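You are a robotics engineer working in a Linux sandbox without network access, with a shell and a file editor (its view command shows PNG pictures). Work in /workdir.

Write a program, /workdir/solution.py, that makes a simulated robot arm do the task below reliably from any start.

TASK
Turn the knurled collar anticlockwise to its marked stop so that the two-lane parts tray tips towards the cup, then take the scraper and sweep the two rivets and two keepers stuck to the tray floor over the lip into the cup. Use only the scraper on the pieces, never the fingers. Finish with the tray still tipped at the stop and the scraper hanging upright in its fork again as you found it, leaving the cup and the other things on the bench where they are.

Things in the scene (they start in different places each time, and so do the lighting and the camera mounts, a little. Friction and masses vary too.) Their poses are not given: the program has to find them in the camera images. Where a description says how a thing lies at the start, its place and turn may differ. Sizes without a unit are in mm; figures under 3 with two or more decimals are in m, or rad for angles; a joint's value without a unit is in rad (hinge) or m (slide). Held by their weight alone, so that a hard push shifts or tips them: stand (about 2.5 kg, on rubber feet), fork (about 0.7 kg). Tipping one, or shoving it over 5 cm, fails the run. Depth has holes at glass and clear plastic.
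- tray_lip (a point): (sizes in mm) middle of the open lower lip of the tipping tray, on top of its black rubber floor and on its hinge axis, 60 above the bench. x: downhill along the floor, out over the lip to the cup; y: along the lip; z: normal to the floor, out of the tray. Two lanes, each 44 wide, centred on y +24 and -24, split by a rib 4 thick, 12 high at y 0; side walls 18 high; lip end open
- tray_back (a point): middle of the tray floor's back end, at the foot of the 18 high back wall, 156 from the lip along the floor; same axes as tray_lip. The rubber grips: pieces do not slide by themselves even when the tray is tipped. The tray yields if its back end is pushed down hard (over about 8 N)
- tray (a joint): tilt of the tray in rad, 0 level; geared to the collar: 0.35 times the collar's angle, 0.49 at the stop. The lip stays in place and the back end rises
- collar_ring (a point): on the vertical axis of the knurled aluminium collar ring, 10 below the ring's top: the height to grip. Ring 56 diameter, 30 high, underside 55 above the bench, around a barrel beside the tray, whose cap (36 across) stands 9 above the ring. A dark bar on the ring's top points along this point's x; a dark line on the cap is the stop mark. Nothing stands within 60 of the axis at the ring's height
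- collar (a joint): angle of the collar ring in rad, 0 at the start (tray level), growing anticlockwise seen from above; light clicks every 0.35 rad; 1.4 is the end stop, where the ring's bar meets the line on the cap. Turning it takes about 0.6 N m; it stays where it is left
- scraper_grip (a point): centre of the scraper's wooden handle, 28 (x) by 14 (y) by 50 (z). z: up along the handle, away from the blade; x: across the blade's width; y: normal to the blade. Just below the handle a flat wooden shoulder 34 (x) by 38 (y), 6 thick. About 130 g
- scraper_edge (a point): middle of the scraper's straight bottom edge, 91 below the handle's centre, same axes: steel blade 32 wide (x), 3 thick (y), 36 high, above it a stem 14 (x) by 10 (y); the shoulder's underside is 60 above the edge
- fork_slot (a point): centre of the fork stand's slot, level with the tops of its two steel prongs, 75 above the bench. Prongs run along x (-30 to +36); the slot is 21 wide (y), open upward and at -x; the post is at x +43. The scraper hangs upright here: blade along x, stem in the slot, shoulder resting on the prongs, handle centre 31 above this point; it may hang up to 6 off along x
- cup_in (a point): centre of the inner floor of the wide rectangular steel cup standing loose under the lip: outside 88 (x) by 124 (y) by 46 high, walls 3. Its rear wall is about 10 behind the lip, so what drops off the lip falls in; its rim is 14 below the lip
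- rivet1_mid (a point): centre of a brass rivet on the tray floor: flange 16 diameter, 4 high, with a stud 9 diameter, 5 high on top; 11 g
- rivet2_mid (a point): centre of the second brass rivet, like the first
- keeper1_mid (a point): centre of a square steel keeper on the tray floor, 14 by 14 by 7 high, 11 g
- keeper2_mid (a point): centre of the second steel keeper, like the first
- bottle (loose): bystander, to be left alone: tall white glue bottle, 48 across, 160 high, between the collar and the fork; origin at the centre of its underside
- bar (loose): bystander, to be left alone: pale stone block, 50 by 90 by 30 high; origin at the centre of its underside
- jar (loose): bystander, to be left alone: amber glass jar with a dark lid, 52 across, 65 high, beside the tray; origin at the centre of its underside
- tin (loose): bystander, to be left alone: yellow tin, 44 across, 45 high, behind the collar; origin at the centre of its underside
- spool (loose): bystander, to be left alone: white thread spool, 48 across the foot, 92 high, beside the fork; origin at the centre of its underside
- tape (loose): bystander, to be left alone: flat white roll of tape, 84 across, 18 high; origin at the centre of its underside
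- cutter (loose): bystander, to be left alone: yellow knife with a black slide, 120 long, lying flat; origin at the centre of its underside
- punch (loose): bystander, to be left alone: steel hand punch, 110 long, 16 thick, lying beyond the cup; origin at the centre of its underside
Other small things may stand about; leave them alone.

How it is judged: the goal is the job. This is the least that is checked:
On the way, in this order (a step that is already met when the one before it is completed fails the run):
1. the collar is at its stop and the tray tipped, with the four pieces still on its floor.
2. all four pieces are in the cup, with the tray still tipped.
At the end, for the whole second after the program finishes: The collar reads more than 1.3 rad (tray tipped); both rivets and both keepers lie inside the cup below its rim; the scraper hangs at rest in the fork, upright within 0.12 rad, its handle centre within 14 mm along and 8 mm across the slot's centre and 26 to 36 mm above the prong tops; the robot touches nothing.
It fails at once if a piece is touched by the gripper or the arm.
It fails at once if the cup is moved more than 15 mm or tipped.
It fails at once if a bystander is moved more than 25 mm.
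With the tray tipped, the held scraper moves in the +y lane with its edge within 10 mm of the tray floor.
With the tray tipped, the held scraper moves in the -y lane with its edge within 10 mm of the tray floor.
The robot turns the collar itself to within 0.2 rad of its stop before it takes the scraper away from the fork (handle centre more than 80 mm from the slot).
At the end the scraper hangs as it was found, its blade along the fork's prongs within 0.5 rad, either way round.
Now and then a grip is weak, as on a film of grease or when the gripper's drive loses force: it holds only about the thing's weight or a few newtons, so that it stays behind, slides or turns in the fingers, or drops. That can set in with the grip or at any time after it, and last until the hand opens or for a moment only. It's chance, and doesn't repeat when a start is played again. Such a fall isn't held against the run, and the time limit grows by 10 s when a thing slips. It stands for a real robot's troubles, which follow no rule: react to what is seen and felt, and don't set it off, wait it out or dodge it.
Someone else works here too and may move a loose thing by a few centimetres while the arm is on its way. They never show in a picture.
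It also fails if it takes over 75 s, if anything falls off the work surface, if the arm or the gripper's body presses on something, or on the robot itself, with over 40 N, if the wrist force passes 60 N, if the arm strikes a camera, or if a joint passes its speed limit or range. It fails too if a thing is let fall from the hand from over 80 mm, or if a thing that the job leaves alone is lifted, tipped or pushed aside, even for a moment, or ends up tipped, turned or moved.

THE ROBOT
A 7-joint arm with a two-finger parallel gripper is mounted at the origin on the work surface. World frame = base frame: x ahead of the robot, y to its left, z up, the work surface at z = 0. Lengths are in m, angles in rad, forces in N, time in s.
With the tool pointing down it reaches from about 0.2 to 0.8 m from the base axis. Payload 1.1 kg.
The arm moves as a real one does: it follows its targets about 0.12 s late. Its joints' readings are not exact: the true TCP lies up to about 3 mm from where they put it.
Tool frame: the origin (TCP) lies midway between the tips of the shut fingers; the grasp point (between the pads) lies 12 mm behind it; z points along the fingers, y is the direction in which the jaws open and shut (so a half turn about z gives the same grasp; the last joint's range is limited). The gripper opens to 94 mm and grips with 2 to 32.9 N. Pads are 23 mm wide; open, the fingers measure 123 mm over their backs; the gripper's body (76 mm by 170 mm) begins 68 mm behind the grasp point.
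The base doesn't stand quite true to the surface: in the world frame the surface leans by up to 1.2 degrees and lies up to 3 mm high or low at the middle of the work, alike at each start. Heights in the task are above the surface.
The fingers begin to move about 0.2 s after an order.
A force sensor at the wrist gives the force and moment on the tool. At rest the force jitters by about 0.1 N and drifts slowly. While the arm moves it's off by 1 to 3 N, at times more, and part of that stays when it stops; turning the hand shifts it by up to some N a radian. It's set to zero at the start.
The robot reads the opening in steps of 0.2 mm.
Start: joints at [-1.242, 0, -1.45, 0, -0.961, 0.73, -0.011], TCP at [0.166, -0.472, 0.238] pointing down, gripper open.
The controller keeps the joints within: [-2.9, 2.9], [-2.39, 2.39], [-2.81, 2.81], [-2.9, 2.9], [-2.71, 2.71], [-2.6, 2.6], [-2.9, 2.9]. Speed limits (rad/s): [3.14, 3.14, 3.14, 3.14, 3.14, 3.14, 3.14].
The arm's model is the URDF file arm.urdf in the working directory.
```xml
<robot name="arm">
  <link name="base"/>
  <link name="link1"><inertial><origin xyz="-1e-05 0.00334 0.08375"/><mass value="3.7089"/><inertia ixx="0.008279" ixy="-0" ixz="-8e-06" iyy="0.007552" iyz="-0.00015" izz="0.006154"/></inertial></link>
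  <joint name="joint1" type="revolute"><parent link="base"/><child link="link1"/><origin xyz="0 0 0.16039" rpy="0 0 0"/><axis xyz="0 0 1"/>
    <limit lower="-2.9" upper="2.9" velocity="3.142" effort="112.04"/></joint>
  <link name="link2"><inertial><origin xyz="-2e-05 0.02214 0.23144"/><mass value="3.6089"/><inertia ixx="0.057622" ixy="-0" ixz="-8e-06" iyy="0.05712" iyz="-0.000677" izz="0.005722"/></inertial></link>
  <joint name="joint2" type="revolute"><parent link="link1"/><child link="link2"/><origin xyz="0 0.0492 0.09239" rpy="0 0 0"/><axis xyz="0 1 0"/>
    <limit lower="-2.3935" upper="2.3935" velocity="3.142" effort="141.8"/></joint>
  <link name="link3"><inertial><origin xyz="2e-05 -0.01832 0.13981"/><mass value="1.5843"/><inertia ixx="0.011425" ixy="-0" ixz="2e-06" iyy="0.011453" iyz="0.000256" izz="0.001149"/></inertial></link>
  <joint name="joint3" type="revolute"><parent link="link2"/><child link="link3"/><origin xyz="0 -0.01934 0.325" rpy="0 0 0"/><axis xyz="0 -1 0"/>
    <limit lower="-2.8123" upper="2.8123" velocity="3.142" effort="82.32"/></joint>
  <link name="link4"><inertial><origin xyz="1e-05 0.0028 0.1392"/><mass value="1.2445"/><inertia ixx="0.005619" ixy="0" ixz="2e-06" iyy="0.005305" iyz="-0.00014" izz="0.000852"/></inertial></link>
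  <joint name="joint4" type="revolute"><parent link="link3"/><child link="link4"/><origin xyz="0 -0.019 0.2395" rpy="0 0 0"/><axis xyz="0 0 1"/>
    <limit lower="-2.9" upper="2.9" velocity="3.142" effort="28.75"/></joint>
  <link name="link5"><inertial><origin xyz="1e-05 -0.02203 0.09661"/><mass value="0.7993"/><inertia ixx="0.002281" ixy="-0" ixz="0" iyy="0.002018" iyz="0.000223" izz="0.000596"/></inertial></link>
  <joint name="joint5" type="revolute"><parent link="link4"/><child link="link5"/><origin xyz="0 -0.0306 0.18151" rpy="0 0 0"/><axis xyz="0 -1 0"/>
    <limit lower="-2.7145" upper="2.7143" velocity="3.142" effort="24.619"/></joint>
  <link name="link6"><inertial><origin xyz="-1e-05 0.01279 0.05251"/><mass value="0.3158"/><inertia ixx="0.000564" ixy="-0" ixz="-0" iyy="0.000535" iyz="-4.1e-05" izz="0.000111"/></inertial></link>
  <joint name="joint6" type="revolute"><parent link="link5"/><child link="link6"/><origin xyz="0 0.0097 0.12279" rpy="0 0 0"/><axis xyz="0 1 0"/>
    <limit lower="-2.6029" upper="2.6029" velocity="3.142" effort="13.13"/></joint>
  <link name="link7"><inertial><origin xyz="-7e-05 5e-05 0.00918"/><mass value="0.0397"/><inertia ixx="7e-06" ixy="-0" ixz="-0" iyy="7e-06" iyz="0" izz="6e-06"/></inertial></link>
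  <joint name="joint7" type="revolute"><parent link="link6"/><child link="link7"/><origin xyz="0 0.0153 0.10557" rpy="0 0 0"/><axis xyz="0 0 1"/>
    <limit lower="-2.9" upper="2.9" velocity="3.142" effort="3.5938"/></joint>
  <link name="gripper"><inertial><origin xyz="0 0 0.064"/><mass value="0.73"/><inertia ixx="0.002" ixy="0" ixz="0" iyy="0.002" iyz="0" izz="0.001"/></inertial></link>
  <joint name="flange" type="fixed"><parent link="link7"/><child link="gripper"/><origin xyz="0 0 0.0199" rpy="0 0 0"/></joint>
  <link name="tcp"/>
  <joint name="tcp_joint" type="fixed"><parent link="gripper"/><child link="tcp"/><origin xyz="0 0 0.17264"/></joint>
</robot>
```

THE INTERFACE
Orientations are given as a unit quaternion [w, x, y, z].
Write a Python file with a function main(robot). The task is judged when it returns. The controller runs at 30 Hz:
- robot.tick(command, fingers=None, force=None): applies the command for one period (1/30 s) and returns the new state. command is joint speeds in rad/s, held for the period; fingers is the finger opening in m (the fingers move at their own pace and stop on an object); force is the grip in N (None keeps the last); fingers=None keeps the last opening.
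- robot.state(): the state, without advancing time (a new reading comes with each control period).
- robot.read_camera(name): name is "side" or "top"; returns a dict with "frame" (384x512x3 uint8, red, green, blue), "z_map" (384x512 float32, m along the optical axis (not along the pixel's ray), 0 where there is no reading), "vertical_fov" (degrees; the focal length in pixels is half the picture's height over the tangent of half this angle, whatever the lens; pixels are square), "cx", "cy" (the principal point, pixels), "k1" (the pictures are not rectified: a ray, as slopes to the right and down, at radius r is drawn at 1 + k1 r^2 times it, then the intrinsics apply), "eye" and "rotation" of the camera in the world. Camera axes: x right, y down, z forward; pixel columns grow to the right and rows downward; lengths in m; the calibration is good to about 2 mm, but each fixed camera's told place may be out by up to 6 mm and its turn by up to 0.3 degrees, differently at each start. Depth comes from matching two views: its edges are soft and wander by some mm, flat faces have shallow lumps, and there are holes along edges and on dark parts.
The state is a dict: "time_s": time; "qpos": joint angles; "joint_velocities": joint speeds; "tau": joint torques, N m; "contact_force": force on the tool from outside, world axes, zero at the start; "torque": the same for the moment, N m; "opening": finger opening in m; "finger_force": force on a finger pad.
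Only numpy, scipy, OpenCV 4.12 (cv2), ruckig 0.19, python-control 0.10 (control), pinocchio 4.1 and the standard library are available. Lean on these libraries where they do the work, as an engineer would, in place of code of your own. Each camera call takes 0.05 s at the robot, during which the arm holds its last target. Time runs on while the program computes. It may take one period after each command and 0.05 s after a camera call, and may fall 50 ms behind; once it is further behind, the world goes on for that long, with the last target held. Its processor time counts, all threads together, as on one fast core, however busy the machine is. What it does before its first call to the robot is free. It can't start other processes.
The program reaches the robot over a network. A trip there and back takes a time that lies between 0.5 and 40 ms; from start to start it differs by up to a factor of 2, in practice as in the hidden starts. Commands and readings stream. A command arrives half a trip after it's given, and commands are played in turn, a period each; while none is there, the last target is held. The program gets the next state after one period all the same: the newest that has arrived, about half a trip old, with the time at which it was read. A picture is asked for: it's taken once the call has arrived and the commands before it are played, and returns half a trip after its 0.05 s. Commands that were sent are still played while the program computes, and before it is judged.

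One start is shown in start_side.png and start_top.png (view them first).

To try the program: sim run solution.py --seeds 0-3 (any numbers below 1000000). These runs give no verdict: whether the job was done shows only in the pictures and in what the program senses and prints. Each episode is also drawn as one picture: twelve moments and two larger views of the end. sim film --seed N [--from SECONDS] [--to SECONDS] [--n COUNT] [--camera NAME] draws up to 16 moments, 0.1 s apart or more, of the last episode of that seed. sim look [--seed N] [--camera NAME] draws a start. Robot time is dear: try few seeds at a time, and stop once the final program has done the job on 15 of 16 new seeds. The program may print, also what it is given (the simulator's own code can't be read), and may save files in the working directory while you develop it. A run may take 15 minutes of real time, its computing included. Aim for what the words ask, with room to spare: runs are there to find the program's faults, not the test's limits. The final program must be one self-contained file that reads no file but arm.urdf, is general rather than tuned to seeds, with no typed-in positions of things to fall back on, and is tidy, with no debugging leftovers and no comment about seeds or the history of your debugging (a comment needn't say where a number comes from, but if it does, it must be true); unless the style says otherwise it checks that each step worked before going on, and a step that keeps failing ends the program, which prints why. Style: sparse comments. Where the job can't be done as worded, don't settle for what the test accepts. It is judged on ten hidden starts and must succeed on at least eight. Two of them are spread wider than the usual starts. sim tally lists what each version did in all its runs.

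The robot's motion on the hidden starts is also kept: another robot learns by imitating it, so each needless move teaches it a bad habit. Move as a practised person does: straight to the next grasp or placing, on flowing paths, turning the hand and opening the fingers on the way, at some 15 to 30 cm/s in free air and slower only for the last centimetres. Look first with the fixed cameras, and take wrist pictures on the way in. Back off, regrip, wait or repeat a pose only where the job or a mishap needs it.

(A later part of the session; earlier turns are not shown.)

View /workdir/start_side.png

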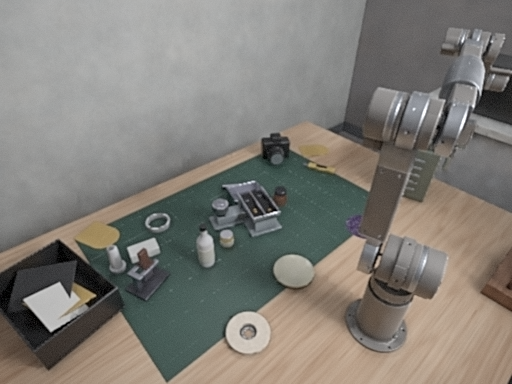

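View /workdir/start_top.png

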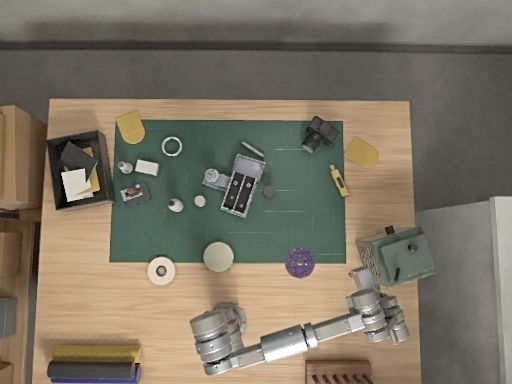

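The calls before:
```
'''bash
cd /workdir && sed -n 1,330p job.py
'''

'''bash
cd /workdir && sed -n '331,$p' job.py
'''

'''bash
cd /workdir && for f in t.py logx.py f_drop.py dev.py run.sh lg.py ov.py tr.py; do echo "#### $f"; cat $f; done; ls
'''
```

```text


def upright(xyz, yaw):
    return np.r_[xyz, yaw, 0, 0]


def raised(pose, height):
    return pose + np.r_[0, 0, height, 0, 0, 0]


def wrist_reaches(xy, yaw):
    return abs(neutral_yaw(xy) - yaw) < 2.65


def jaw_yaw(xy, yaw, near):
    """Of the half turns of yaw that the last joint reaches at xy, the one nearest to near."""
    options = yaw + np.pi * np.arange(-3, 4)
    options = options[wrist_reaches(xy, options)]
    return options[abs(options - near).argmin()]


def beyond(value, band):
    return value - np.clip(value, -band, band)


class Scene:
    """What the fixed cameras show. Places are as the side camera has them."""
    STAND_STEPS, FORK_STEPS = np.array([MM, MM, 0.01]), np.array([MM, MM, 0.025, MM])

    def __init__(self, robot):
        self.top, self.side = Camera(robot, "top"), Camera(robot, "side")
        self.first_top = self.top.rgb
        self.first_side = self.fork_view = self.side.rgb
        heights = HeightMap(self.top)
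        self.find_stand(heights)
        self.find_fork(heights)
        self.note_obstacles(heights)
        self.rearmost = {lane: min(self.pieces(lane, 0), default=-0.14) for lane in LANES}

    def find_stand(self, heights):
        rough, error = heights.match(stand_shape((0, 0, 0)), 72)
        if error > 0.018:
            raise Failure("the tray stand is not to be seen")
        self.top_stand = fit(self.top, stand_shape, rough, self.STAND_STEPS, reach=2)
        self.stand = fit(self.side, stand_shape, self.top_stand, self.STAND_STEPS, reach=6)
        self.top_to_side = apply(ground(self.stand), COLLAR_AT) - apply(ground(self.top_stand), COLLAR_AT)
        self.top.pose[:3, 3] += self.top_to_side
        self.top_stand[:2] += self.top_to_side[:2]
        self.yaw_bias = (self.stand[2] - self.top_stand[2]) / 2

    def find_fork(self, heights):
        middle = apply(ground(self.stand), (-0.05, 0.04, 0))[:2]
        rough, error = heights.match(fork_shape((0, 0, 0, 0)), 36, np.linalg.norm(heights.xy - middle, axis=-1) > 0.15)
        if error > 0.022:
            raise Failure("the scraper is not to be seen in its fork")
        rough[:2] += self.top_to_side[:2]
        from_top = fit(self.top, fork_shape, [*rough, 0], self.FORK_STEPS, reach=3)
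        self.fork = fit(self.side, fork_shape, from_top, self.FORK_STEPS, reach=4)

    def note_obstacles(self, heights):
        arm = cv2.dilate(np.uint8(heights.z > 0.24), np.ones((9, 9))) > 0
        P = np.dstack([heights.xy + self.top_to_side[:2], heights.z])[(cv2.blur(heights.z, (3, 3)) > 0.01) & ~arm]
        at_fork = np.linalg.norm(P[:, :2] - self.fork[:2], axis=1) < 0.04
        P[at_fork, 2] = np.minimum(P[at_fork, 2], 0.075)
        tray = np.mgrid[-160:1:5, -50:51:5, 18:19].reshape(3, -1).T * MM
        self.obstacles = np.vstack([P, apply(tray_frame(self.stand), tray)])
        self.index = KDTree(self.obstacles[:, :2])

    def tallest(self, xy, radius):
        return self.obstacles[self.index.query_ball_point(xy[:2], radius), 2].max(initial=0)

    def room_for(self, hand, opening):
        """The least height of the fingers, the hand and the wrist above what stands under them."""
        back = opening / MM / 2 + 12
        points = apply(hand, np.vstack([np.mgrid[x0:x1:nx * 1j, y0:y1:5j, z0:z1:9j].reshape(3, -1).T * MM for x0, x1, nx, y0, y1, z0, z1 in (
            (-back, back, 6, -11, 11, -12, 68), (-88, 88, 15, -24, 24, 65, 160),
            (-18, 18, 4, -60, -20, 58, 105), (-50, 50, 8, -50, 50, 175, 320))]))
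        _, near = self.index.query(points[:, :2], 4, distance_upper_bound=5 * MM)
        return (points[:, 2] - np.append(self.obstacles[:, 2], 0)[near].max(1)).min()

    def find_fallen_scraper(self):
        """The frame of the scraper where it lies, found from the wood that is new in the top picture."""
        def wood(rgb, least):
            return (rgb[..., 0] > least * rgb[..., 1]) & (rgb[..., 0] > rgb[..., 1] + 8)

        self.top.shoot(2)
        self.side.shoot(2)
        new = wood(self.top.rgb, 1.15) & (cv2.dilate(np.uint8(wood(self.first_top, 1.1)), np.ones((3, 3))) == 0)
        P = apply(self.top.pose, self.top.rays * self.top.depth[..., None])
        _, blobs, stats, _ = cv2.connectedComponentsWithStats(np.uint8(new & (abs(P[..., 2] - 0.07) < 0.09)))
        areas = stats[1:, cv2.CC_STAT_AREA]
        if areas.max(initial=0) < 20:
            raise Failure("the scraper has fallen out of sight")
        middle = np.median(P[blobs == 1 + areas.argmax()], axis=0)
        middle[2] = max(middle[2] - 0.008, 0.014)

        def shape(T):
            return placed(T, SCRAPER if T[:3, 2] @ (self.side.pose[:3, 3] - T[:3, 3]) > 0 else SCRAPER[::-1])

        views = ((self.top, self.first_top), (self.side, self.first_side))

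        def ranked(frames):
            cost = sum(misfits(camera, [shape(T) for T in frames], backdrop=backdrop) for camera, backdrop in views)
            return [frames[k] for k in cost.argsort()]

        def refined(T):
            def moved(p):
                return frame(p[:3]) @ T @ frame((0, 0, 0), *p[3:])

            patches = [Patch(camera, shape(T), backdrop) for camera, backdrop in views]
            return moved(descend(patches, lambda p: shape(moved(p)), np.zeros(6), np.r_[[MM] * 3, 0.05, 0.02, 0.02], 14))

        guesses = [frame(middle, yaw, pitch) @ frame(6 * MM * Z, spin)
                   for yaw, pitch, spin in product(np.arange(20) * np.pi / 10, (np.pi / 2, 1.0), (0, np.pi / 2))]
        found = ranked([refined(T) for T in ranked(guesses)[:3]])[0]
        lowest = min(v[:, 2].min() for v, _ in shape(found))
        print("fallen", pose_of(found), found[:3, 2], lowest)
        return frame(-lowest * Z) @ found if lowest < 5 * MM else found

    def pieces(self, lane, tilt):
        """The places along a lane at which something stands out from the rubber in the top picture."""
        first, contrast = (-137, 11) if tilt else (-147, 22)
        grid = np.dstack(np.mgrid[first:-6, -14:15, 4:5][..., 0]) * MM + lane * Y
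        shade = self.top.colours(apply(tray_frame(self.top_stand, tilt), grid)).max(-1)
        spots = cv2.morphologyEx(cv2.GaussianBlur(shade, (0, 0), 2.5), cv2.MORPH_TOPHAT, np.ones((29, 1)))
        print("excess", lane, spots.max())
        return grid[spots.max(1) > contrast, 0, 0]

    def uncleared_lanes(self):
        """Follows the stand in the top picture of the tipped tray, and looks for pieces on it."""
        self.top_stand = fit(self.top, lambda p: stand_shape(p, TRAY_STOP), self.top_stand, self.STAND_STEPS, rounds=3)
        print("stand", (self.top_stand - self.stand) * 1e3)
        return [lane for lane in LANES if len(self.pieces(lane, TRAY_STOP))]

    def collar_angle(self):
        """Takes a top picture and reads the collar's angle, to about 0.1, from the tray's height."""
        self.top.shoot()
        P = apply(np.linalg.inv(tray_frame(self.top_stand, 0)), self.top.points(self.top_stand * (1, 1, 0), 60))
        P = P[(abs(abs(P[:, 1]) - LANE_Y) < 0.012) & (abs(P[:, 0] + 0.09) < 0.035) & (P[:, 2] < 0.09)]
        print("angle", len(P), np.median(np.arctan2(P[:, 2], -P[:, 0])) * COLLAR_STOP / TRAY_STOP)
        return np.median(np.arctan2(P[:, 2], -P[:, 0])) * COLLAR_STOP / TRAY_STOP if len(P) > 30 else np.nan

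    def follow_stand(self, hidden):
        move = displacement(self.side, stand_shape(self.stand), self.first_side, hidden)
        if move is not None:
            print("The stand has been moved.")
            seen = fit(self.side, stand_shape, self.stand + (*move, 0), self.STAND_STEPS, rounds=12, hidden=hidden)
            self.top_stand, self.stand = self.top_stand + seen - self.stand, seen

    def follow_fork(self, hidden, empty):
        shape, n = fork_shape(self.fork), 3 if empty else 4
        scraper = [part for part in shape if part[1] in ("shoulder", "handle")]
        move = displacement(self.side, shape, self.fork_view, hidden + scraper * empty)
        if move is not None:
            print("The fork has been moved.")
            self.fork[:2] += move
            self.fork_view = self.side.rgb
        if move is not None or not empty:
            self.fork[:n] = fit(self.side, fork_shape, self.fork[:n], self.FORK_STEPS[:n],
                                rounds=2 if move is None else 10, hidden=hidden)

    def scraper_hangs(self):
        """Whether the side picture has a handle standing above the fork."""
        P = apply(np.linalg.inv(ground(self.fork)), self.side.points(self.fork[:3] * (1, 1, 0) + 0.1 * Z))
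        return ((abs(P[:, :2]) < (0.026, 0.016)).all(1) & (abs(P[:, 2] - 0.112) < 0.014)).sum() > 15

    def hand_error(self, hand, opening):
        """Takes a side picture and returns how far the hand is in it from where the joints put it."""
        self.side.shoot()
        hand = hand()
        sight = apply(hand, 0.12 * Z) - self.side.pose[:3, 3]
        sight /= np.linalg.norm(sight)
        across = np.linalg.svd([sight])[2][1:]
        error = np.zeros(2)
        for rounds in (5, 8):
            error = fit(self.side, lambda p: placed(frame(p @ across) @ hand, HAND_BODY), error, np.full(2, 1.5 * MM),
                        rounds=rounds, backdrop=self.first_side, hidden=placed(frame(error @ across) @ hand, hand_fittings(opening)))
        error = error @ across
        error += sight * self.side.beyond_box(frame(error) @ hand, *HAND_BODY_IN_DEPTH)
        print("hand", error * 1e3)
        if np.linalg.norm(error) > 0.03:
            raise Failure("the hand is not where the side camera should show it")
        return error

    def scraper_in_hand(self, hand, held, backdrop):
        """The scraper's frame in the hand's: held, unless the side picture clearly shows a slip."""
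        def slipped(p):
            return frame(p[0] * Z, roll=p[1]) @ held

        def shape_of(p):
            return placed(hand @ slipped(p), SCRAPER[:3])

        steps = np.array([1.5 * MM, 0.02])
        context = dict(backdrop=backdrop, hidden=hand_shape(hand, 0.014))
        guesses = [(0, 0), (-0.012, 0), (-0.026, 0), (-0.004, 0.2), (-0.004, -0.2), (-0.018, 0.3), (-0.018, -0.3)]
        best = misfits(self.side, [shape_of(p) for p in guesses], **context).argmin()
        p = fit(self.side, shape_of, guesses[best], steps, rounds=8 if best else 3, **context)
        moved = np.linalg.norm(apply(slipped(p), -EDGE_DROP * Z) - apply(held, -EDGE_DROP * Z))
        print("in hand", best, p * 1e3, moved * 1e3)
        if moved < 7 * MM:
            return held
        before, after = misfits(self.side, [shape_of((0, 0)), shape_of(p)], **context)
        print("in hand again", before, after)
        return slipped(p) if after < 0.75 * before else held


class Job:
    def __init__(self, robot, model):
        self.scene = scene = Scene(robot)
        self.arm = Arm(robot, model, bench_frame((scene.top.plane + scene.side.plane) / 2))
        self.arm.correct(scene.top_to_side / 2)
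        self.tray_yaw = jaw_yaw(scene.stand, scene.stand[2], self.arm.pose[3] + 2 * COLLAR_STOP)
        self.lanes, self.held, self.slipped, self.weak = list(LANES), None, False, False
        self.fork_error, self.lane_shift, self.hang_turn, self.resweeps = np.zeros(3), 0.0, 0.0, 0
        self.turned, self.collar, self.tray_seen = 0.0, None, False

    def run(self):
        lost = False
        for _ in range(8):
            try:
                if lost:
                    self.retrieve()
                    lost = False
                if self.held is None and self.turned < COLLAR_STOP:
                    self.tip_tray()
                if self.held is None and self.lanes:
                    self.take_scraper()
                if self.held is not None and self.sweep():
                    self.bring_back()
            except Lost:
                print("The scraper is neither in the fingers nor known to be in its fork.")
                lost = True
            if not lost and self.held is None and not self.lanes and self.turned == COLLAR_STOP:
                return
        raise Failure("the tray could not be cleared and the scraper hung up")

    # Getting about

    def route(self, goal, lift, speed=TRAVEL_SPEED):
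        """Legs that lift the hand, then arch over what stands between it and the goal."""
        start = raised(self.arm.pose, lift)
        below = 0.06 if self.held is None else 0.13
        share = np.linspace(0, 1, 21)
        poses = start + share[:, None] * (goal - start)
        needed = np.maximum(poses[:, 2], [self.scene.tallest(p, 0.075) + below for p in poses])
        if self.held is None:
            over_fork = np.linalg.norm(poses[:, :2] - self.scene.fork[:2], axis=1) < 0.09
            needed = np.maximum(needed, over_fork * (HANDLE_HEIGHT + 0.065))
        poses[:, 2], corners = needed, [0]
        while corners[-1] < 20:
            k = corners[-1]
            corners.append(k + 1 + np.argmax((needed[k + 1:] - needed[k]) / (share[k + 1:] - share[k]) + 1e-6 * share[k + 1:]))
        return [(poses[0], 0.85 * speed)] + [(poses[k], speed) for k in corners[1:]] + [(goal, 0.7 * speed)]

    def carry(self, pose):
        """One period with the scraper in the hand; returns whether the grip is firm."""
        self.arm.tick(pose)
        if self.held is not None and self.arm.state["opening"] < 8 * MM:
            raise Lost
        firm = self.arm.state["finger_force"] > WEAK_GRIP
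        self.weak |= not firm
        return firm

    def lower(self, poses, normal, limit, while_firm=False):
        """Follows the poses until something pushes back along normal; returns whether it did."""
        recent = deque([self.arm.force @ normal] * 12, 12)
        for pose in poses:
            if not self.carry(pose) and while_firm:
                break
            push = self.arm.force @ normal
            if push - np.median(recent) > limit:
                return True
            recent.append(push)
        return False

    def release(self, opening):
        arm, gripped = self.arm, self.arm.state["opening"]
        arm.opening = opening
        for _ in range(20):
            if arm.state["opening"] > min(gripped + 5 * MM, opening - MM):
                break
            arm.tick()

    def close(self, grip):
        arm = self.arm
        arm.opening, arm.grip = 0.0, grip
        for _ in range(30):
            before = arm.state["opening"]
            arm.tick()
            if arm.state["finger_force"] > 1 and before - arm.state["opening"] < 0.5 * MM:
                break
        return arm.state["opening"]

    # The collar

    def collar_yaw(self, collar):
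        """The grip from which the turn leads on to the scraper without the hand meeting a tall thing."""
        arm, scene = self.arm, self.scene
        tall = scene.obstacles[scene.obstacles[:, 2] > collar[2] + 0.05] - collar
        tall = tall[np.hypot(*tall[:, :2].T) < 0.1]
        flowing_yaw = (arm.pose[3] + self.fork_yaw() - COLLAR_STOP) / 2 if self.turned == 0 else arm.pose[3] - self.turned
        options = flowing_yaw + np.linspace(-1.6, 1.6, 17)
        options = options[wrist_reaches(collar, options) & wrist_reaches(collar, options + COLLAR_STOP)]
        bearings = np.arctan2(tall[:, 1], tall[:, 0])
        in_the_way = (abs(wrap(bearings - options[:, None] - COLLAR_STOP / 2, np.pi)) < COLLAR_STOP / 2 + 0.4).sum(1)
        return options[(in_the_way + abs(options - flowing_yaw)).argmin()]

    def tip_tray(self):
        arm, scene = self.arm, self.scene
        collar = apply(ground(scene.stand), COLLAR_AT)
        yaw = self.collar_yaw(collar)
        arm.opening = 0.082
        arm.move(*self.route(upright(collar + 0.06 * Z, yaw + self.turned), 0), ease=0.55)
        arm.correct(scene.hand_error(arm.hand, arm.opening))
        if self.turned == 0:
            scene.follow_stand(hand_shape(arm.hand(), arm.opening))
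            collar = apply(ground(scene.stand), COLLAR_AT)
        grasp = upright(collar, yaw + self.turned)
        arm.move((raised(grasp, 0.035), 0.14), (raised(grasp, 0.012), 0.14), (grasp, 0.08), ease=0.3)
        track = []
        for _ in range(4):
            if self.turn_collar(track):
                break
            print("The collar slipped in the fingers; gripping it again.")
            seen = scene.collar_angle()
            self.turned = np.clip(seen if abs(seen - self.turned) > 0.12 else self.turned, 0.01, COLLAR_STOP - 0.1)
            if arm.pose[3] - self.turned > yaw + 0.3:
                arm.move((upright(arm.pose[:3], yaw + self.turned), 0.1))
        else:
            raise Failure("the collar's stop was not reached")
```

```text
        if self.collar is None:
            # Shut jaws fix the collar's axis in their own direction; over the turn that locates it.
            track = np.array(track)
            jaws = np.c_[np.cos(track[:, 3]), np.sin(track[:, 3])]
            across = (jaws * (track[:, :2] - collar[:2])).sum(1)
            self.collar = collar + np.r_[np.linalg.solve(jaws.T @ jaws + 0.3 * np.eye(2), jaws.T @ across), 0]
            print("miss", (self.collar - collar) * 1e3)
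        self.turned, self.tray_seen = COLLAR_STOP, False

    def turn_collar(self, track):
        """Grips, turns until the stop is felt or the ring slips, and lets go."""
        arm = self.arm
        arm.compliant = True
        free_force, free_moment = arm.force[2], arm.moment
        if abs(self.close(10) - 0.056) > 0.012:
            raise Failure("the collar is not between the fingers")
        arm.grip = FULL_GRIP

        def turn(rate):
            # The stand slides easily: give way to side loads, and steady it by leaning on it.
            moment = arm.moment - free_moment
            side = np.array([-moment[1], moment[0]]) / 0.19
            pose, now = arm.pose.copy(), arm.actual()
            pose[:2] += DT * 1.5 * MM * beyond(side, 1.0)
            pose[2] += DT * 0.7 * MM * beyond(arm.force[2] - free_force - 13, 1.0)
            pose[:3] = now[:3] + (pose[:3] - now[:3]).clip(-5 * MM, 5 * MM)
            pose[3] += rate * DT
            arm.tick(pose)
            return arm.actual()[3] - now[3], free_moment[2] - arm.moment[2]

        # Brisk until the last hundredths, since on slick rubber the pieces creep once the tray is steep.
        rate, slack, torques, at_stop = 0.0, 0, deque(maxlen=10), False
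        doubt, creep = (0.12, 0.2) if self.turned else (0.012, 0.08)
        while not at_stop and slack < 9 and self.turned < COLLAR_STOP + 0.08 + doubt:
            left = COLLAR_STOP - doubt - self.turned - (arm.pose[3] - arm.actual()[3])
            rate = min(rate + 3 * DT, 1.1, max(creep, np.sqrt(7 * max(left, 0))))
            step, torque = turn(rate)
            driving = torque > 0.1 and arm.state["finger_force"] > WEAK_GRIP
            slack = 0 if driving else slack + 1
            self.turned += step * driving
            torques.append(torque)
            if driving and arm.state["opening"] < 0.0565:
                track.append(arm.actual())
            rise = torque - np.median(torques)
            at_stop = torque > 1.1 or (len(torques) == 10 and self.turned > 1.385 and torque > 0.35 and rise > 0.13)
        print("turned", self.turned, np.array(torques), at_stop)
        arm.pose[3] = arm.actual()[3]
        arm.tick(arm.pose)
        self.release(0.082)
        arm.compliant = False
        return at_stop

    # The fork

    def fork_yaw(self):
        return jaw_yaw(self.scene.fork, self.scene.fork[2] + np.pi / 2, self.tray_yaw)

    def hanging(self):
        """The scraper's frame when it hangs in the fork, as the joints measure it."""
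        place = apply(ground(self.scene.fork), (self.scene.fork[3], 0, HANDLE_HEIGHT))
        return frame(place - self.fork_error, self.fork_yaw() + self.hang_turn)

    def grasp(self):
        return raised(pose_of(self.hanging()), -4 * MM)

    def take_scraper(self):
        arm, scene = self.arm, self.scene
        if np.linalg.norm(self.grasp()[:3] - arm.pose[:3]) > 0.02:
            hover = raised(self.grasp(), 0.08)
            if np.linalg.norm(hover - arm.pose) > 0.02:
                for pose in flowing(arm.pose, self.route(hover, max(0, 0.14 - arm.pose[2])), 0.55):
                    if pose[2] > 0.125:
                        arm.opening = 0.045
                    arm.tick(pose)
            self.fork_error = scene.hand_error(arm.hand, arm.opening)
            scene.follow_fork(hand_shape(frame(self.fork_error) @ arm.hand(), arm.opening), empty=False)
            if not scene.scraper_hangs():
                raise Lost
            arm.move((raised(self.grasp(), 0.055), 0.17), (raised(self.grasp(), 0.015), 0.17), (self.grasp(), 0.08), ease=0.3)
        else:
            arm.move((self.grasp(), 0.05), ease=0.2)
        if not self.tray_seen:
            arm.opening, arm.grip, self.tray_seen = 0.0, FULL_GRIP, True
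            arm.tick()
            if not self.inspect_tray() and self.turned == COLLAR_STOP:
                print("The pieces have slid off the tray by themselves; sweeping both lanes all the same.")
        if abs(self.close(FULL_GRIP) - 0.014) > 4 * MM:
            print("The scraper's handle is not between the fingers.")
        elif self.turned == COLLAR_STOP:
            self.held = frame(apply(np.linalg.inv(arm.hand()), self.hanging()[:3, 3]) * (0, 1, 1))
            self.slipped = self.weak = False
            return
        self.release(0.045)
        arm.move((raised(self.grasp(), 0.08), 0.2))

    def holding_at(self, scraper):
        return pose_of(scraper @ np.linalg.inv(self.held))

    def bring_back(self):
        """Carries the scraper to its fork and hangs it up, unless a lane needs sweeping again."""
        self.carry_to_fork(0.04)
        hurried = self.weak
        if hurried:
            self.put_away()
        self.lanes = self.inspect_tray()
        if self.lanes:
            print("Pieces are left on the tray.")
            self.resweeps += 1
        if not hurried and (not self.lanes or self.slipped or self.turned < COLLAR_STOP or self.resweeps > 2):
            self.put_away()
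        if self.resweeps > 2:
            raise Failure("three sweeps have not cleared the tray")

    def carry_to_fork(self, lift):
        hover = raised(self.holding_at(self.hanging()), 0.1)
        for pose in flowing(self.arm.pose, self.route(hover, lift), 0.55):
            self.carry(pose)
        self.scene.side.shoot()

    def inspect_tray(self):
        """Checks that the tray is still tipped, and returns the lanes that have pieces in them."""
        angle = self.scene.collar_angle()
        if angle < COLLAR_STOP - 0.16:
            print("The tray is not fully tipped.")
            self.turned = max(angle, 0.01)
            return list(LANES)
        return self.scene.uncleared_lanes()

    def put_away(self):
        arm, scene = self.arm, self.scene
        self.check_grip(self.fork_error, self.empty_fork_view)
        hand = frame(self.fork_error) @ arm.hand()
        scene.follow_fork(hand_shape(hand, 0.014) + placed(hand @ self.held, SCRAPER), empty=True)
        self.hang(0.008 if self.slipped or self.weak else 0.003)
        arm.move((arm.pose + np.r_[0.08 * arm.hand()[:3, 2], 0, 0, 0], 0.2))
        scene.side.shoot()
        if not scene.scraper_hangs():
            raise Lost

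    def check_grip(self, hand_error, backdrop):
        held = self.scene.scraper_in_hand(frame(hand_error) @ self.arm.hand(), self.held, backdrop)
        if held is not self.held:
            print("The scraper has moved in the fingers.")
            self.held, self.slipped = held, True

    def hang(self, doubt):
        """Lowers the scraper into the slot until its shoulder meets the prongs, and lets go."""
        arm = self.arm
        arm.grip = 12
        for aside in (0, 0.007, -0.007):
            home = self.holding_at(self.hanging() @ frame(aside * X))
            above = arm.pose[2] - home[2] + (0.01 if aside else -0.006)
            heights = ((above, 0.12), (doubt + 0.012, 0.12), (doubt, 0.05), (-min(2 * doubt, 0.008), 0.014))
            legs = [(raised(arm.pose, 0.015), 0.1)] if aside else []
            legs += [(raised(home, min(h, above) if h > 0 else h), speed) for h, speed in heights]
            touched = self.lower(flowing(arm.pose, legs, 0.3), Z, 3.0)
            print("hang", touched, (arm.actual()[2] - home[2]) * 1e3)
            arm.tick(np.r_[arm.pose[:2], arm.actual()[2], arm.pose[3:]])
            if arm.pose[2] - home[2] < 0.042:
                self.release(0.045)
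                self.held, self.hang_turn = None, 0.0
                return
            print("The blade has met a prong.")
        raise Failure("the scraper does not go into its fork")

    # A scraper that has fallen

    def retrieve(self):
        """Brings the scraper back to its fork from wherever it has got to."""
        arm, scene = self.arm, self.scene
        self.held, self.hang_turn, arm.opening = None, 0.0, 0.045
        arm.wait(0.5)
        scene.side.shoot()
        if scene.scraper_hangs():
            return
        self.empty_fork_view = scene.side.rgb
        lookouts = raised(self.grasp(), 0.15), upright(apply(self.tray(), (-0.1, -0.1, 0.15)), self.tray_yaw)
        arm.move(*self.route(max(lookouts, key=lambda p: np.linalg.norm(p[:2] - arm.pose[:2])), 0.02), ease=0.55)
        pick, held, width, self.hang_turn = self.plan_pick(scene.find_fallen_scraper())
        arm.opening = width + 0.02
        arm.move(*self.route(raised(pick, 0.06), 0), (raised(pick, 0.025), 0.1), ease=0.55)
        self.lower(flowing(arm.pose, [(pick, 0.025)], 0.2), Z, 5.0)
        arm.tick(arm.actual())
        if abs(self.close(20) - width) > 5 * MM:
            self.release(arm.state["opening"] + 0.015)
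            arm.move((raised(arm.pose, 0.08), 0.15))
            raise Lost
        self.held, self.slipped, arm.grip = held, True, FULL_GRIP
        self.carry_to_fork(0.08)
        self.put_away()
        self.lanes = list({*self.lanes, *self.inspect_tray()})

    def plan_pick(self, scraper):
        """A slanted grip on the lying scraper that is free both there and, stood upright, at the fork."""
        arm, scene = self.arm, self.scene
        by_fork = np.linalg.norm(scraper[:2, 3] - scene.fork[:2]) < np.linalg.norm(scraper[:2, 3] - self.collar[:2])
        error = self.fork_error if by_fork else self.stand_error()
        options = []
        for quarter, slant, along, turn in product(range(4), np.linspace(-1.1, 1.1, 11), (0.0, 0.008), (0, np.pi)):
            held = np.linalg.inv(frame(along * Z, quarter * np.pi / 2, roll=slant) @ frame(5 * MM * Z))
            pick, home = scraper @ np.linalg.inv(held), self.hanging() @ frame(yaw=turn) @ np.linalg.inv(held)
            width = 0.028 if quarter % 2 else 0.014
            if pick[2, 2] > 0.55 and abs(pick[2, 0]) < 0.4:
                lift = np.clip(2 * MM - scene.room_for(pick, width + 0.02), 0, None)
                if lift < 7 * MM and scene.room_for(home, 0.045) > 3 * MM:
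                    pick = frame(lift * Z) @ pick
                    held = np.linalg.solve(pick, scraper)
                    held[0, 3] = 0
                    pick, home = pose_of(frame(-error) @ pick), pose_of(home)
                    cost = 100 * lift + 40 * along + abs(abs(slant) - 0.8) + 0.15 * (abs(pick[3] - arm.pose[3]) + abs(home[3] - pick[3]))
                    options.append((cost, home, (pick, held, width, turn)))
        for _, home, plan in sorted(options, key=lambda o: o[0]):
            if arm.reaches(raised(plan[0], 0.15), plan[0], raised(plan[0], 0.15), raised(home, 0.15), home):
                print("plan", len(options), plan[0], home, plan[2:])
                return plan
        raise Failure("the scraper has fallen where the fingers cannot get at it")

    # The tray

    def tray(self):
        """The tipped tray's frame as the joints measure it: placed by the felt collar, turned as seen."""
        yaw = self.scene.top_stand[2] + self.scene.yaw_bias
        return tray_frame((*(self.collar - apply(frame(yaw=yaw), COLLAR_AT))[:2], yaw))

    def stand_error(self):
        return apply(ground(self.scene.stand), COLLAR_AT) - self.collar

    def blade_at(self, x, y, height):
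        """The hand's pose for a place of the edge on the tray; the blade straightens towards the lip."""
        lean = np.interp(x, (-0.15, 0), (0.47, 0.2))
        flip = np.pi * round((self.tray_yaw - self.scene.stand[2]) / np.pi)
        edge = self.tray() @ frame((x, y + self.lane_shift, height), pitch=lean - TRAY_STOP)
        return self.holding_at(edge @ frame(EDGE_DROP * Z, flip))

    def edge(self):
        return apply(np.linalg.inv(self.tray()) @ self.arm.hand() @ self.held, -EDGE_DROP * Z)

    def sweep(self):
        """Returns False if the scraper had to be set back on the way out of its fork."""
        arm, scene = self.arm, self.scene
        gaps = {lane: min(scene.rearmost[lane] + TRAY_LENGTH, 0.03) for lane in self.lanes}
        self.floor = None
        # The floor is felt for in the first lane, so begin where there is room behind the pieces.
        for lane in sorted(gaps, key=lambda k: -min(gaps[k], 0.02)):
            x = max(gaps[lane] / 2 - 1.5 * MM, 4 * MM) - TRAY_LENGTH
            if self.floor is None:
                in_slot = np.linalg.norm(arm.pose[:3] - self.grasp()[:3]) < 0.03
                legs = [(raised(arm.pose, 0.012), 0.1)] if in_slot else []
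                for pose in flowing(arm.pose, legs + self.route(self.blade_at(x, lane, 0.06), 0.085 * in_slot), 0.55):
                    if not self.carry(pose) and in_slot and pose[2] < HANDLE_HEIGHT + 0.075:
                        print("The grip is weak; setting the scraper back.")
                        self.hang(0.001)
                        return False
                scene.side.shoot()
                self.empty_fork_view = scene.side.rgb
                self.check_grip(self.stand_error(), scene.first_side)
                legs = []
            else:
                place = self.edge() - self.lane_shift * Y
                legs = [(self.blade_at(*place[:2], 0.038), 0.16), (self.blade_at(x + 0.006, lane, 0.038), 0.25)]
            self.push(self.enter_lane(legs, x, lane), lane)
            self.lanes.remove(lane)
        return True

    def enter_lane(self, legs, x, lane):
        """Sets the edge down behind the pieces; the first time it feels for the floor."""
        arm, tray = self.arm, self.tray()
        for _ in range(5):
            known = self.floor is not None
            floor = self.floor if known else 0.0
            heights = [(0.026, 0.1), (1.5 * MM, 0.04)] if known else [(0.026, 0.12), (0.006, 0.04), (-0.012, 0.014)]
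            path = flowing(arm.pose, legs + [(self.blade_at(x, lane, floor + h), speed) for h, speed in heights], 0.3)
            near = max(np.flatnonzero((path[:, :3] - path[-1, :3]) @ tray[:3, 2] > floor + 0.026 - heights[-1][0]), default=0)
            for pose in path[:near]:
                self.carry(pose)
            free = arm.force
            touched = self.lower(path[near:], tray[:3, 2], 2.2, while_firm=True)
            height = self.edge()[2]
            print("touch", touched, self.edge() * 1e3)
            if self.weak:
                self.floor = floor
                self.regrip(x, lane)
                return x
            if touched:
                arm.tick(self.blade_at(x, lane, height + MM))
            elif not known:
                raise Failure("the blade does not meet the tray's floor")
            if not touched or height - floor < (0.003 if known else 0.007):
                self.floor = floor if known else height
                return x
            print(f"The blade met something {(height - floor) / MM:.0f} mm above the floor.")
            for _ in range(4):
                arm.tick()
                if (arm.force - free) @ tray[:3, 2] > 8:  # enough to make the tray yield
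                    self.turned = COLLAR_STOP - 0.1
            legs = [(self.blade_at(x, lane, height + 0.008), 0.06)]
            if height - floor > 0.015:  # a wall
                x, self.lane_shift = x + 1.5 * MM, self.lane_shift - 4 * MM * np.sign(lane)
            elif height - floor > 0.0095:  # the rib
                self.lane_shift += 4 * MM * np.sign(lane)
            else:  # a piece
                x = max(x - 3 * MM, 2 * MM - TRAY_LENGTH)
        raise Failure("the blade does not get down into the lane")

    def regrip(self, x, lane):
        """Stands the scraper on the tray's floor and takes a fresh grip."""
        arm = self.arm
        print("The grip is weak; taking a fresh one.")
        self.lower(flowing(arm.pose, [(self.blade_at(x, lane, self.floor), 0.04)], 0.2), self.tray()[:3, 2], 2.5)
        self.release(0.024)
        self.held = frame(4 * MM * Z)
        arm.move((self.blade_at(x, lane, self.floor), 0.05), ease=0.2)
        self.close(FULL_GRIP)
        self.slipped, self.weak = True, False

    def push(self, x, lane):
        """Sweeps to the lip just above the floor, giving way to the floor and the walls."""
        arm, axes = self.arm, self.tray()[:3, :3]
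        height, lift = self.floor + 1.5 * MM, 0.0
        legs = [(np.array([x + 0.004, height]), 0.04), (np.array([0.005, height]), 0.085)]
        for k, (x, height) in enumerate(flowing((x, max(self.edge()[2], height)), legs, 0.25)):
            if not self.carry(self.blade_at(x, lane, height + lift)) and x < -0.006:
                self.regrip(x, lane)
                return self.push(x, lane)
            if k <= 8:
                free_force, free_moment = arm.force, arm.moment
            side = (arm.moment - free_moment) @ axes[:, 0] / 0.27
            self.lane_shift += DT * 4 * MM * beyond(side, 0.8)
            lift = max(0, lift + DT * 4 * MM * (max((arm.force - free_force) @ axes[:, 2], 2) - 3))
        print("shift", self.lane_shift * 1e3, lift * 1e3)


def main(robot):
    model = pin.buildModelFromUrdf("arm.urdf")
    try:
        Job(robot, model).run()
        print("Done: the tray is tipped and clear, and the scraper hangs in its fork.")
    except Failure as reason:
        print(f"Giving up: {reason}.")
```

```text
#### t.py
from sol0 import *
from lg import crop,out
import pickle,io,contextlib,time,sys
np.set_printoptions(precision=3,suppress=True,linewidth=200)
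M=pin.buildModelFromUrdf('arm.urdf'); rows=[[],[]]
for s in range(26,32):
    d=pickle.load(open(f'data/L{s}.pkl','rb'))
    class R:
        it=iter(d['shots'][:4]+d['shots'][-4:])
        def read_camera(s,n): return next(s.it)[2]
        def state(s): return d['ticks'][-1][3]
    with contextlib.redirect_stdout(io.StringIO()): j=Job(R(),M)
    j.collar=d['job']['collar']; j.fork_error=d['job']['fork_error']; j.tray_yaw=d['job']['tray_yaw']; j.arm.bench=d['bench']; j.arm.pose=pose_of(frame_at(j.arm.pose_at(j.arm.q)))
    t=time.process_time(); T=j.scene.find_fallen_scraper(); t1=time.process_time()
    try: j.plan_pick(T)
    except Failure as e: print(e)
    print(s,t1-t,time.process_time()-t1)
    for r,c in zip(rows,(j.scene.top,j.scene.side)):
        im=crop(c,T[:3,3],54,54,6).copy(); o=np.round(c.project(T[:3,3]))+.5-26.5
        for v,_ in placed(T,SCRAPER): cv2.polylines(im,[cv2.convexHull(np.int32((c.project(v)-o+.5)*6))],True,(255,255,0))
        r.append(im)
out('b.png',rows)
#### logx.py
import pickle,time,numpy as np
class Log:
    def __init__(s,r): s.r=r; s.ticks=[]; s.shots=[]; s.notes=[]
    def fault(s,f,g): return f,g
    def state(s): return s.r.state()
    def tick(s,c,f=None,g=None):
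        f,g=s.fault(f,g); st=s.r.tick(c,f,g); s.ticks.append((np.array(c),f,g,st)); return st
    def read_camera(s,n):
        c=s.r.read_camera(n); s.shots.append((n,len(s.ticks),c)); return c
    def save(s,**k):
        fn='data/log_%d.pkl'%time.time_ns(); pickle.dump(dict(ticks=s.ticks,shots=s.shots,**k),open(fn,'wb')); print('LOG',fn)
#### f_drop.py

ST=dict(n=0)
def FAULT(j,f,g):
    if j.held is not None and ST['n']==0:
        a=j.scene.fork[:2]; b=apply(j.tray(),(-.13,0,0))[:2]; u=(j.arm.pose[:2]-a)@(b-a)/((b-a)@(b-a))
        if u>.12+(j.scene.stand[0]*1e4%1)*.6: ST['n']=1; print('INJECT',u)
    if 0<ST['n']<7: ST['n']+=1; return .022,g
    return f,g
#### dev.py

DBG={}
_main=main
def main(robot):
    np.set_printoptions(precision=3,suppress=True,linewidth=200)
    robot=Log(robot); rec=[]; tk=Arm.tick; ji=Job.__init__; J=[]; info=[]
    def tick(arm,p=None):
        tk(arm,p); j=J[0]
        e=j.edge() if getattr(j,'held',None) is not None else np.zeros(3)
        rec.append(np.r_[arm.state['time_s'],arm.pose,arm.actual(),arm.force,arm.state['torque'],arm.state['opening'],arm.state['finger_force'],e])
    def init(s,*a): J.append(s); ji(s,*a)
    if 'FAULT' in globals(): robot.fault=lambda f,g:FAULT(J[0],f,g)
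    Arm.tick=tick; Job.__init__=init
    try: _main(robot)
    finally:
        j=J[0]
        robot.save(rec=np.array(rec),dbg=DBG,job={k:v for k,v in {**vars(j),**vars(j.scene)}.items() if isinstance(v,(np.ndarray,float)) and np.size(v)<100},poses=dict(top=j.scene.top.pose,side=j.scene.side.pose),bench=j.arm.bench)
#### run.sh
#!/bin/bash
# usage: run.sh prog seeds
sim run $1 --seeds $2 > last.txt 2>&1
awk '/^seed/{s=$2; sub(":","",s)} /LOG/{print "mv",$2,"data/L" s ".pkl"}' last.txt | sh
grep -v LOG last.txt
#### lg.py
from ca import *
import pickle,sys
np.set_printoptions(precision=1,suppress=True,linewidth=200)
class R:
    def __init__(s,d): s.it=iter(d['shots'])
    def read_camera(s,n): return next(s.it)[2]
def opn(s):
    d=pickle.load(open(f'data/L{s}.pkl','rb')); r=R(d); top,side=Camera(r,'top'),Camera(r,'side')
    top.pose,side.pose=d['poses']['top'],d['poses']['side']
    return d,top,side
def use(cam,shot): cam.rgb=shot[2]['frame'].astype(np.float32); cam.depth=np.where(shot[2]['z_map']>0,shot[2]['z_map'],np.nan)
def crop(cam,P,w,h,k): return cv2.resize(cv2.getRectSubPix(cam.rgb,(w,h),np.round(cam.project(P))+.5),None,fx=k,fy=k,interpolation=cv2.INTER_LANCZOS4)
def out(fn,rows): cv2.imwrite(fn,np.uint8(((np.vstack([np.hstack(r) for r in rows])[...,::-1].clip(0)/255)**.75*280).clip(0,255)))
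#### ov.py
import pickle,sys,numpy as np
import matplotlib; matplotlib.use('Agg'); import matplotlib.pyplot as plt
S=sys.argv[1:]
fig,ax=plt.subplots(len(S),3,figsize=(22,2*len(S)),squeeze=False)
for a,s in zip(ax,S):
    try: r=pickle.load(open(f'data/L{s}.pkl','rb'))['rec']
    except Exception: continue
    t=r[:,0]; a[0].plot(t,r[:,19]*1e3,t,r[:,20],t,-r[:,18]*50); a[0].set_ylabel(s); a[1].plot(t,r[:,13:16])
    m=(r[:,23]<.02)&(abs(r[:,22])<.04)&(r[:,21]!=0); 
    a[2].plot(t[m],abs(r[m,22])*1e3-24,'.',t[m],r[m,23]*1e3,'.'); a[2].set_ylim(-6,8)
    for x in a: x.grid()
plt.tight_layout(); plt.savefig('a.png',dpi=88)
#### tr.py
from lg import *
rows=[]
for s in sys.argv[1:]:
    try: d,top,side=opn(s)
    except Exception: continue
    c=apply(ground(d['job']['stand']),(-.04,.02,.06)); T=[x for x in d['shots'][4:] if x[0]=='top']; S=[x for x in d['shots'][4:] if x[0]=='side']; row=[]
    for t in (T[0],T[-1]): use(top,t); row.append(crop(top,c,64,70,3.5))
    row[0]=cv2.putText(row[0].copy(),s,(3,20),0,.7,(255,255,0),2); rows.append(np.hstack(row))
rows+=[0*rows[0]]*(-len(rows)%4)
out('b.png',[rows[i:i+4] for i in range(0,len(rows),4)])
a.png
arm.urdf
armx.py
b.png
ca.py
cam.py
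cmp.py
core.py
data
dev.py
df.py
e1.py
e2.py
e3.py
exp.py
f_drop.py
fake.py
fit.py
fm.py
grab.py
hand.py
ih.py
job.py
l.txt
last.txt
lg.py
logx.py
m0.png
m1.png
o0.txt
o1.txt
off.py
ov.py
pc.py
pics
pl.py
run.sh
shape.py
sol0.py
start_side.png
start_top.png
t.py
t2.py
tr.py
v.py
```

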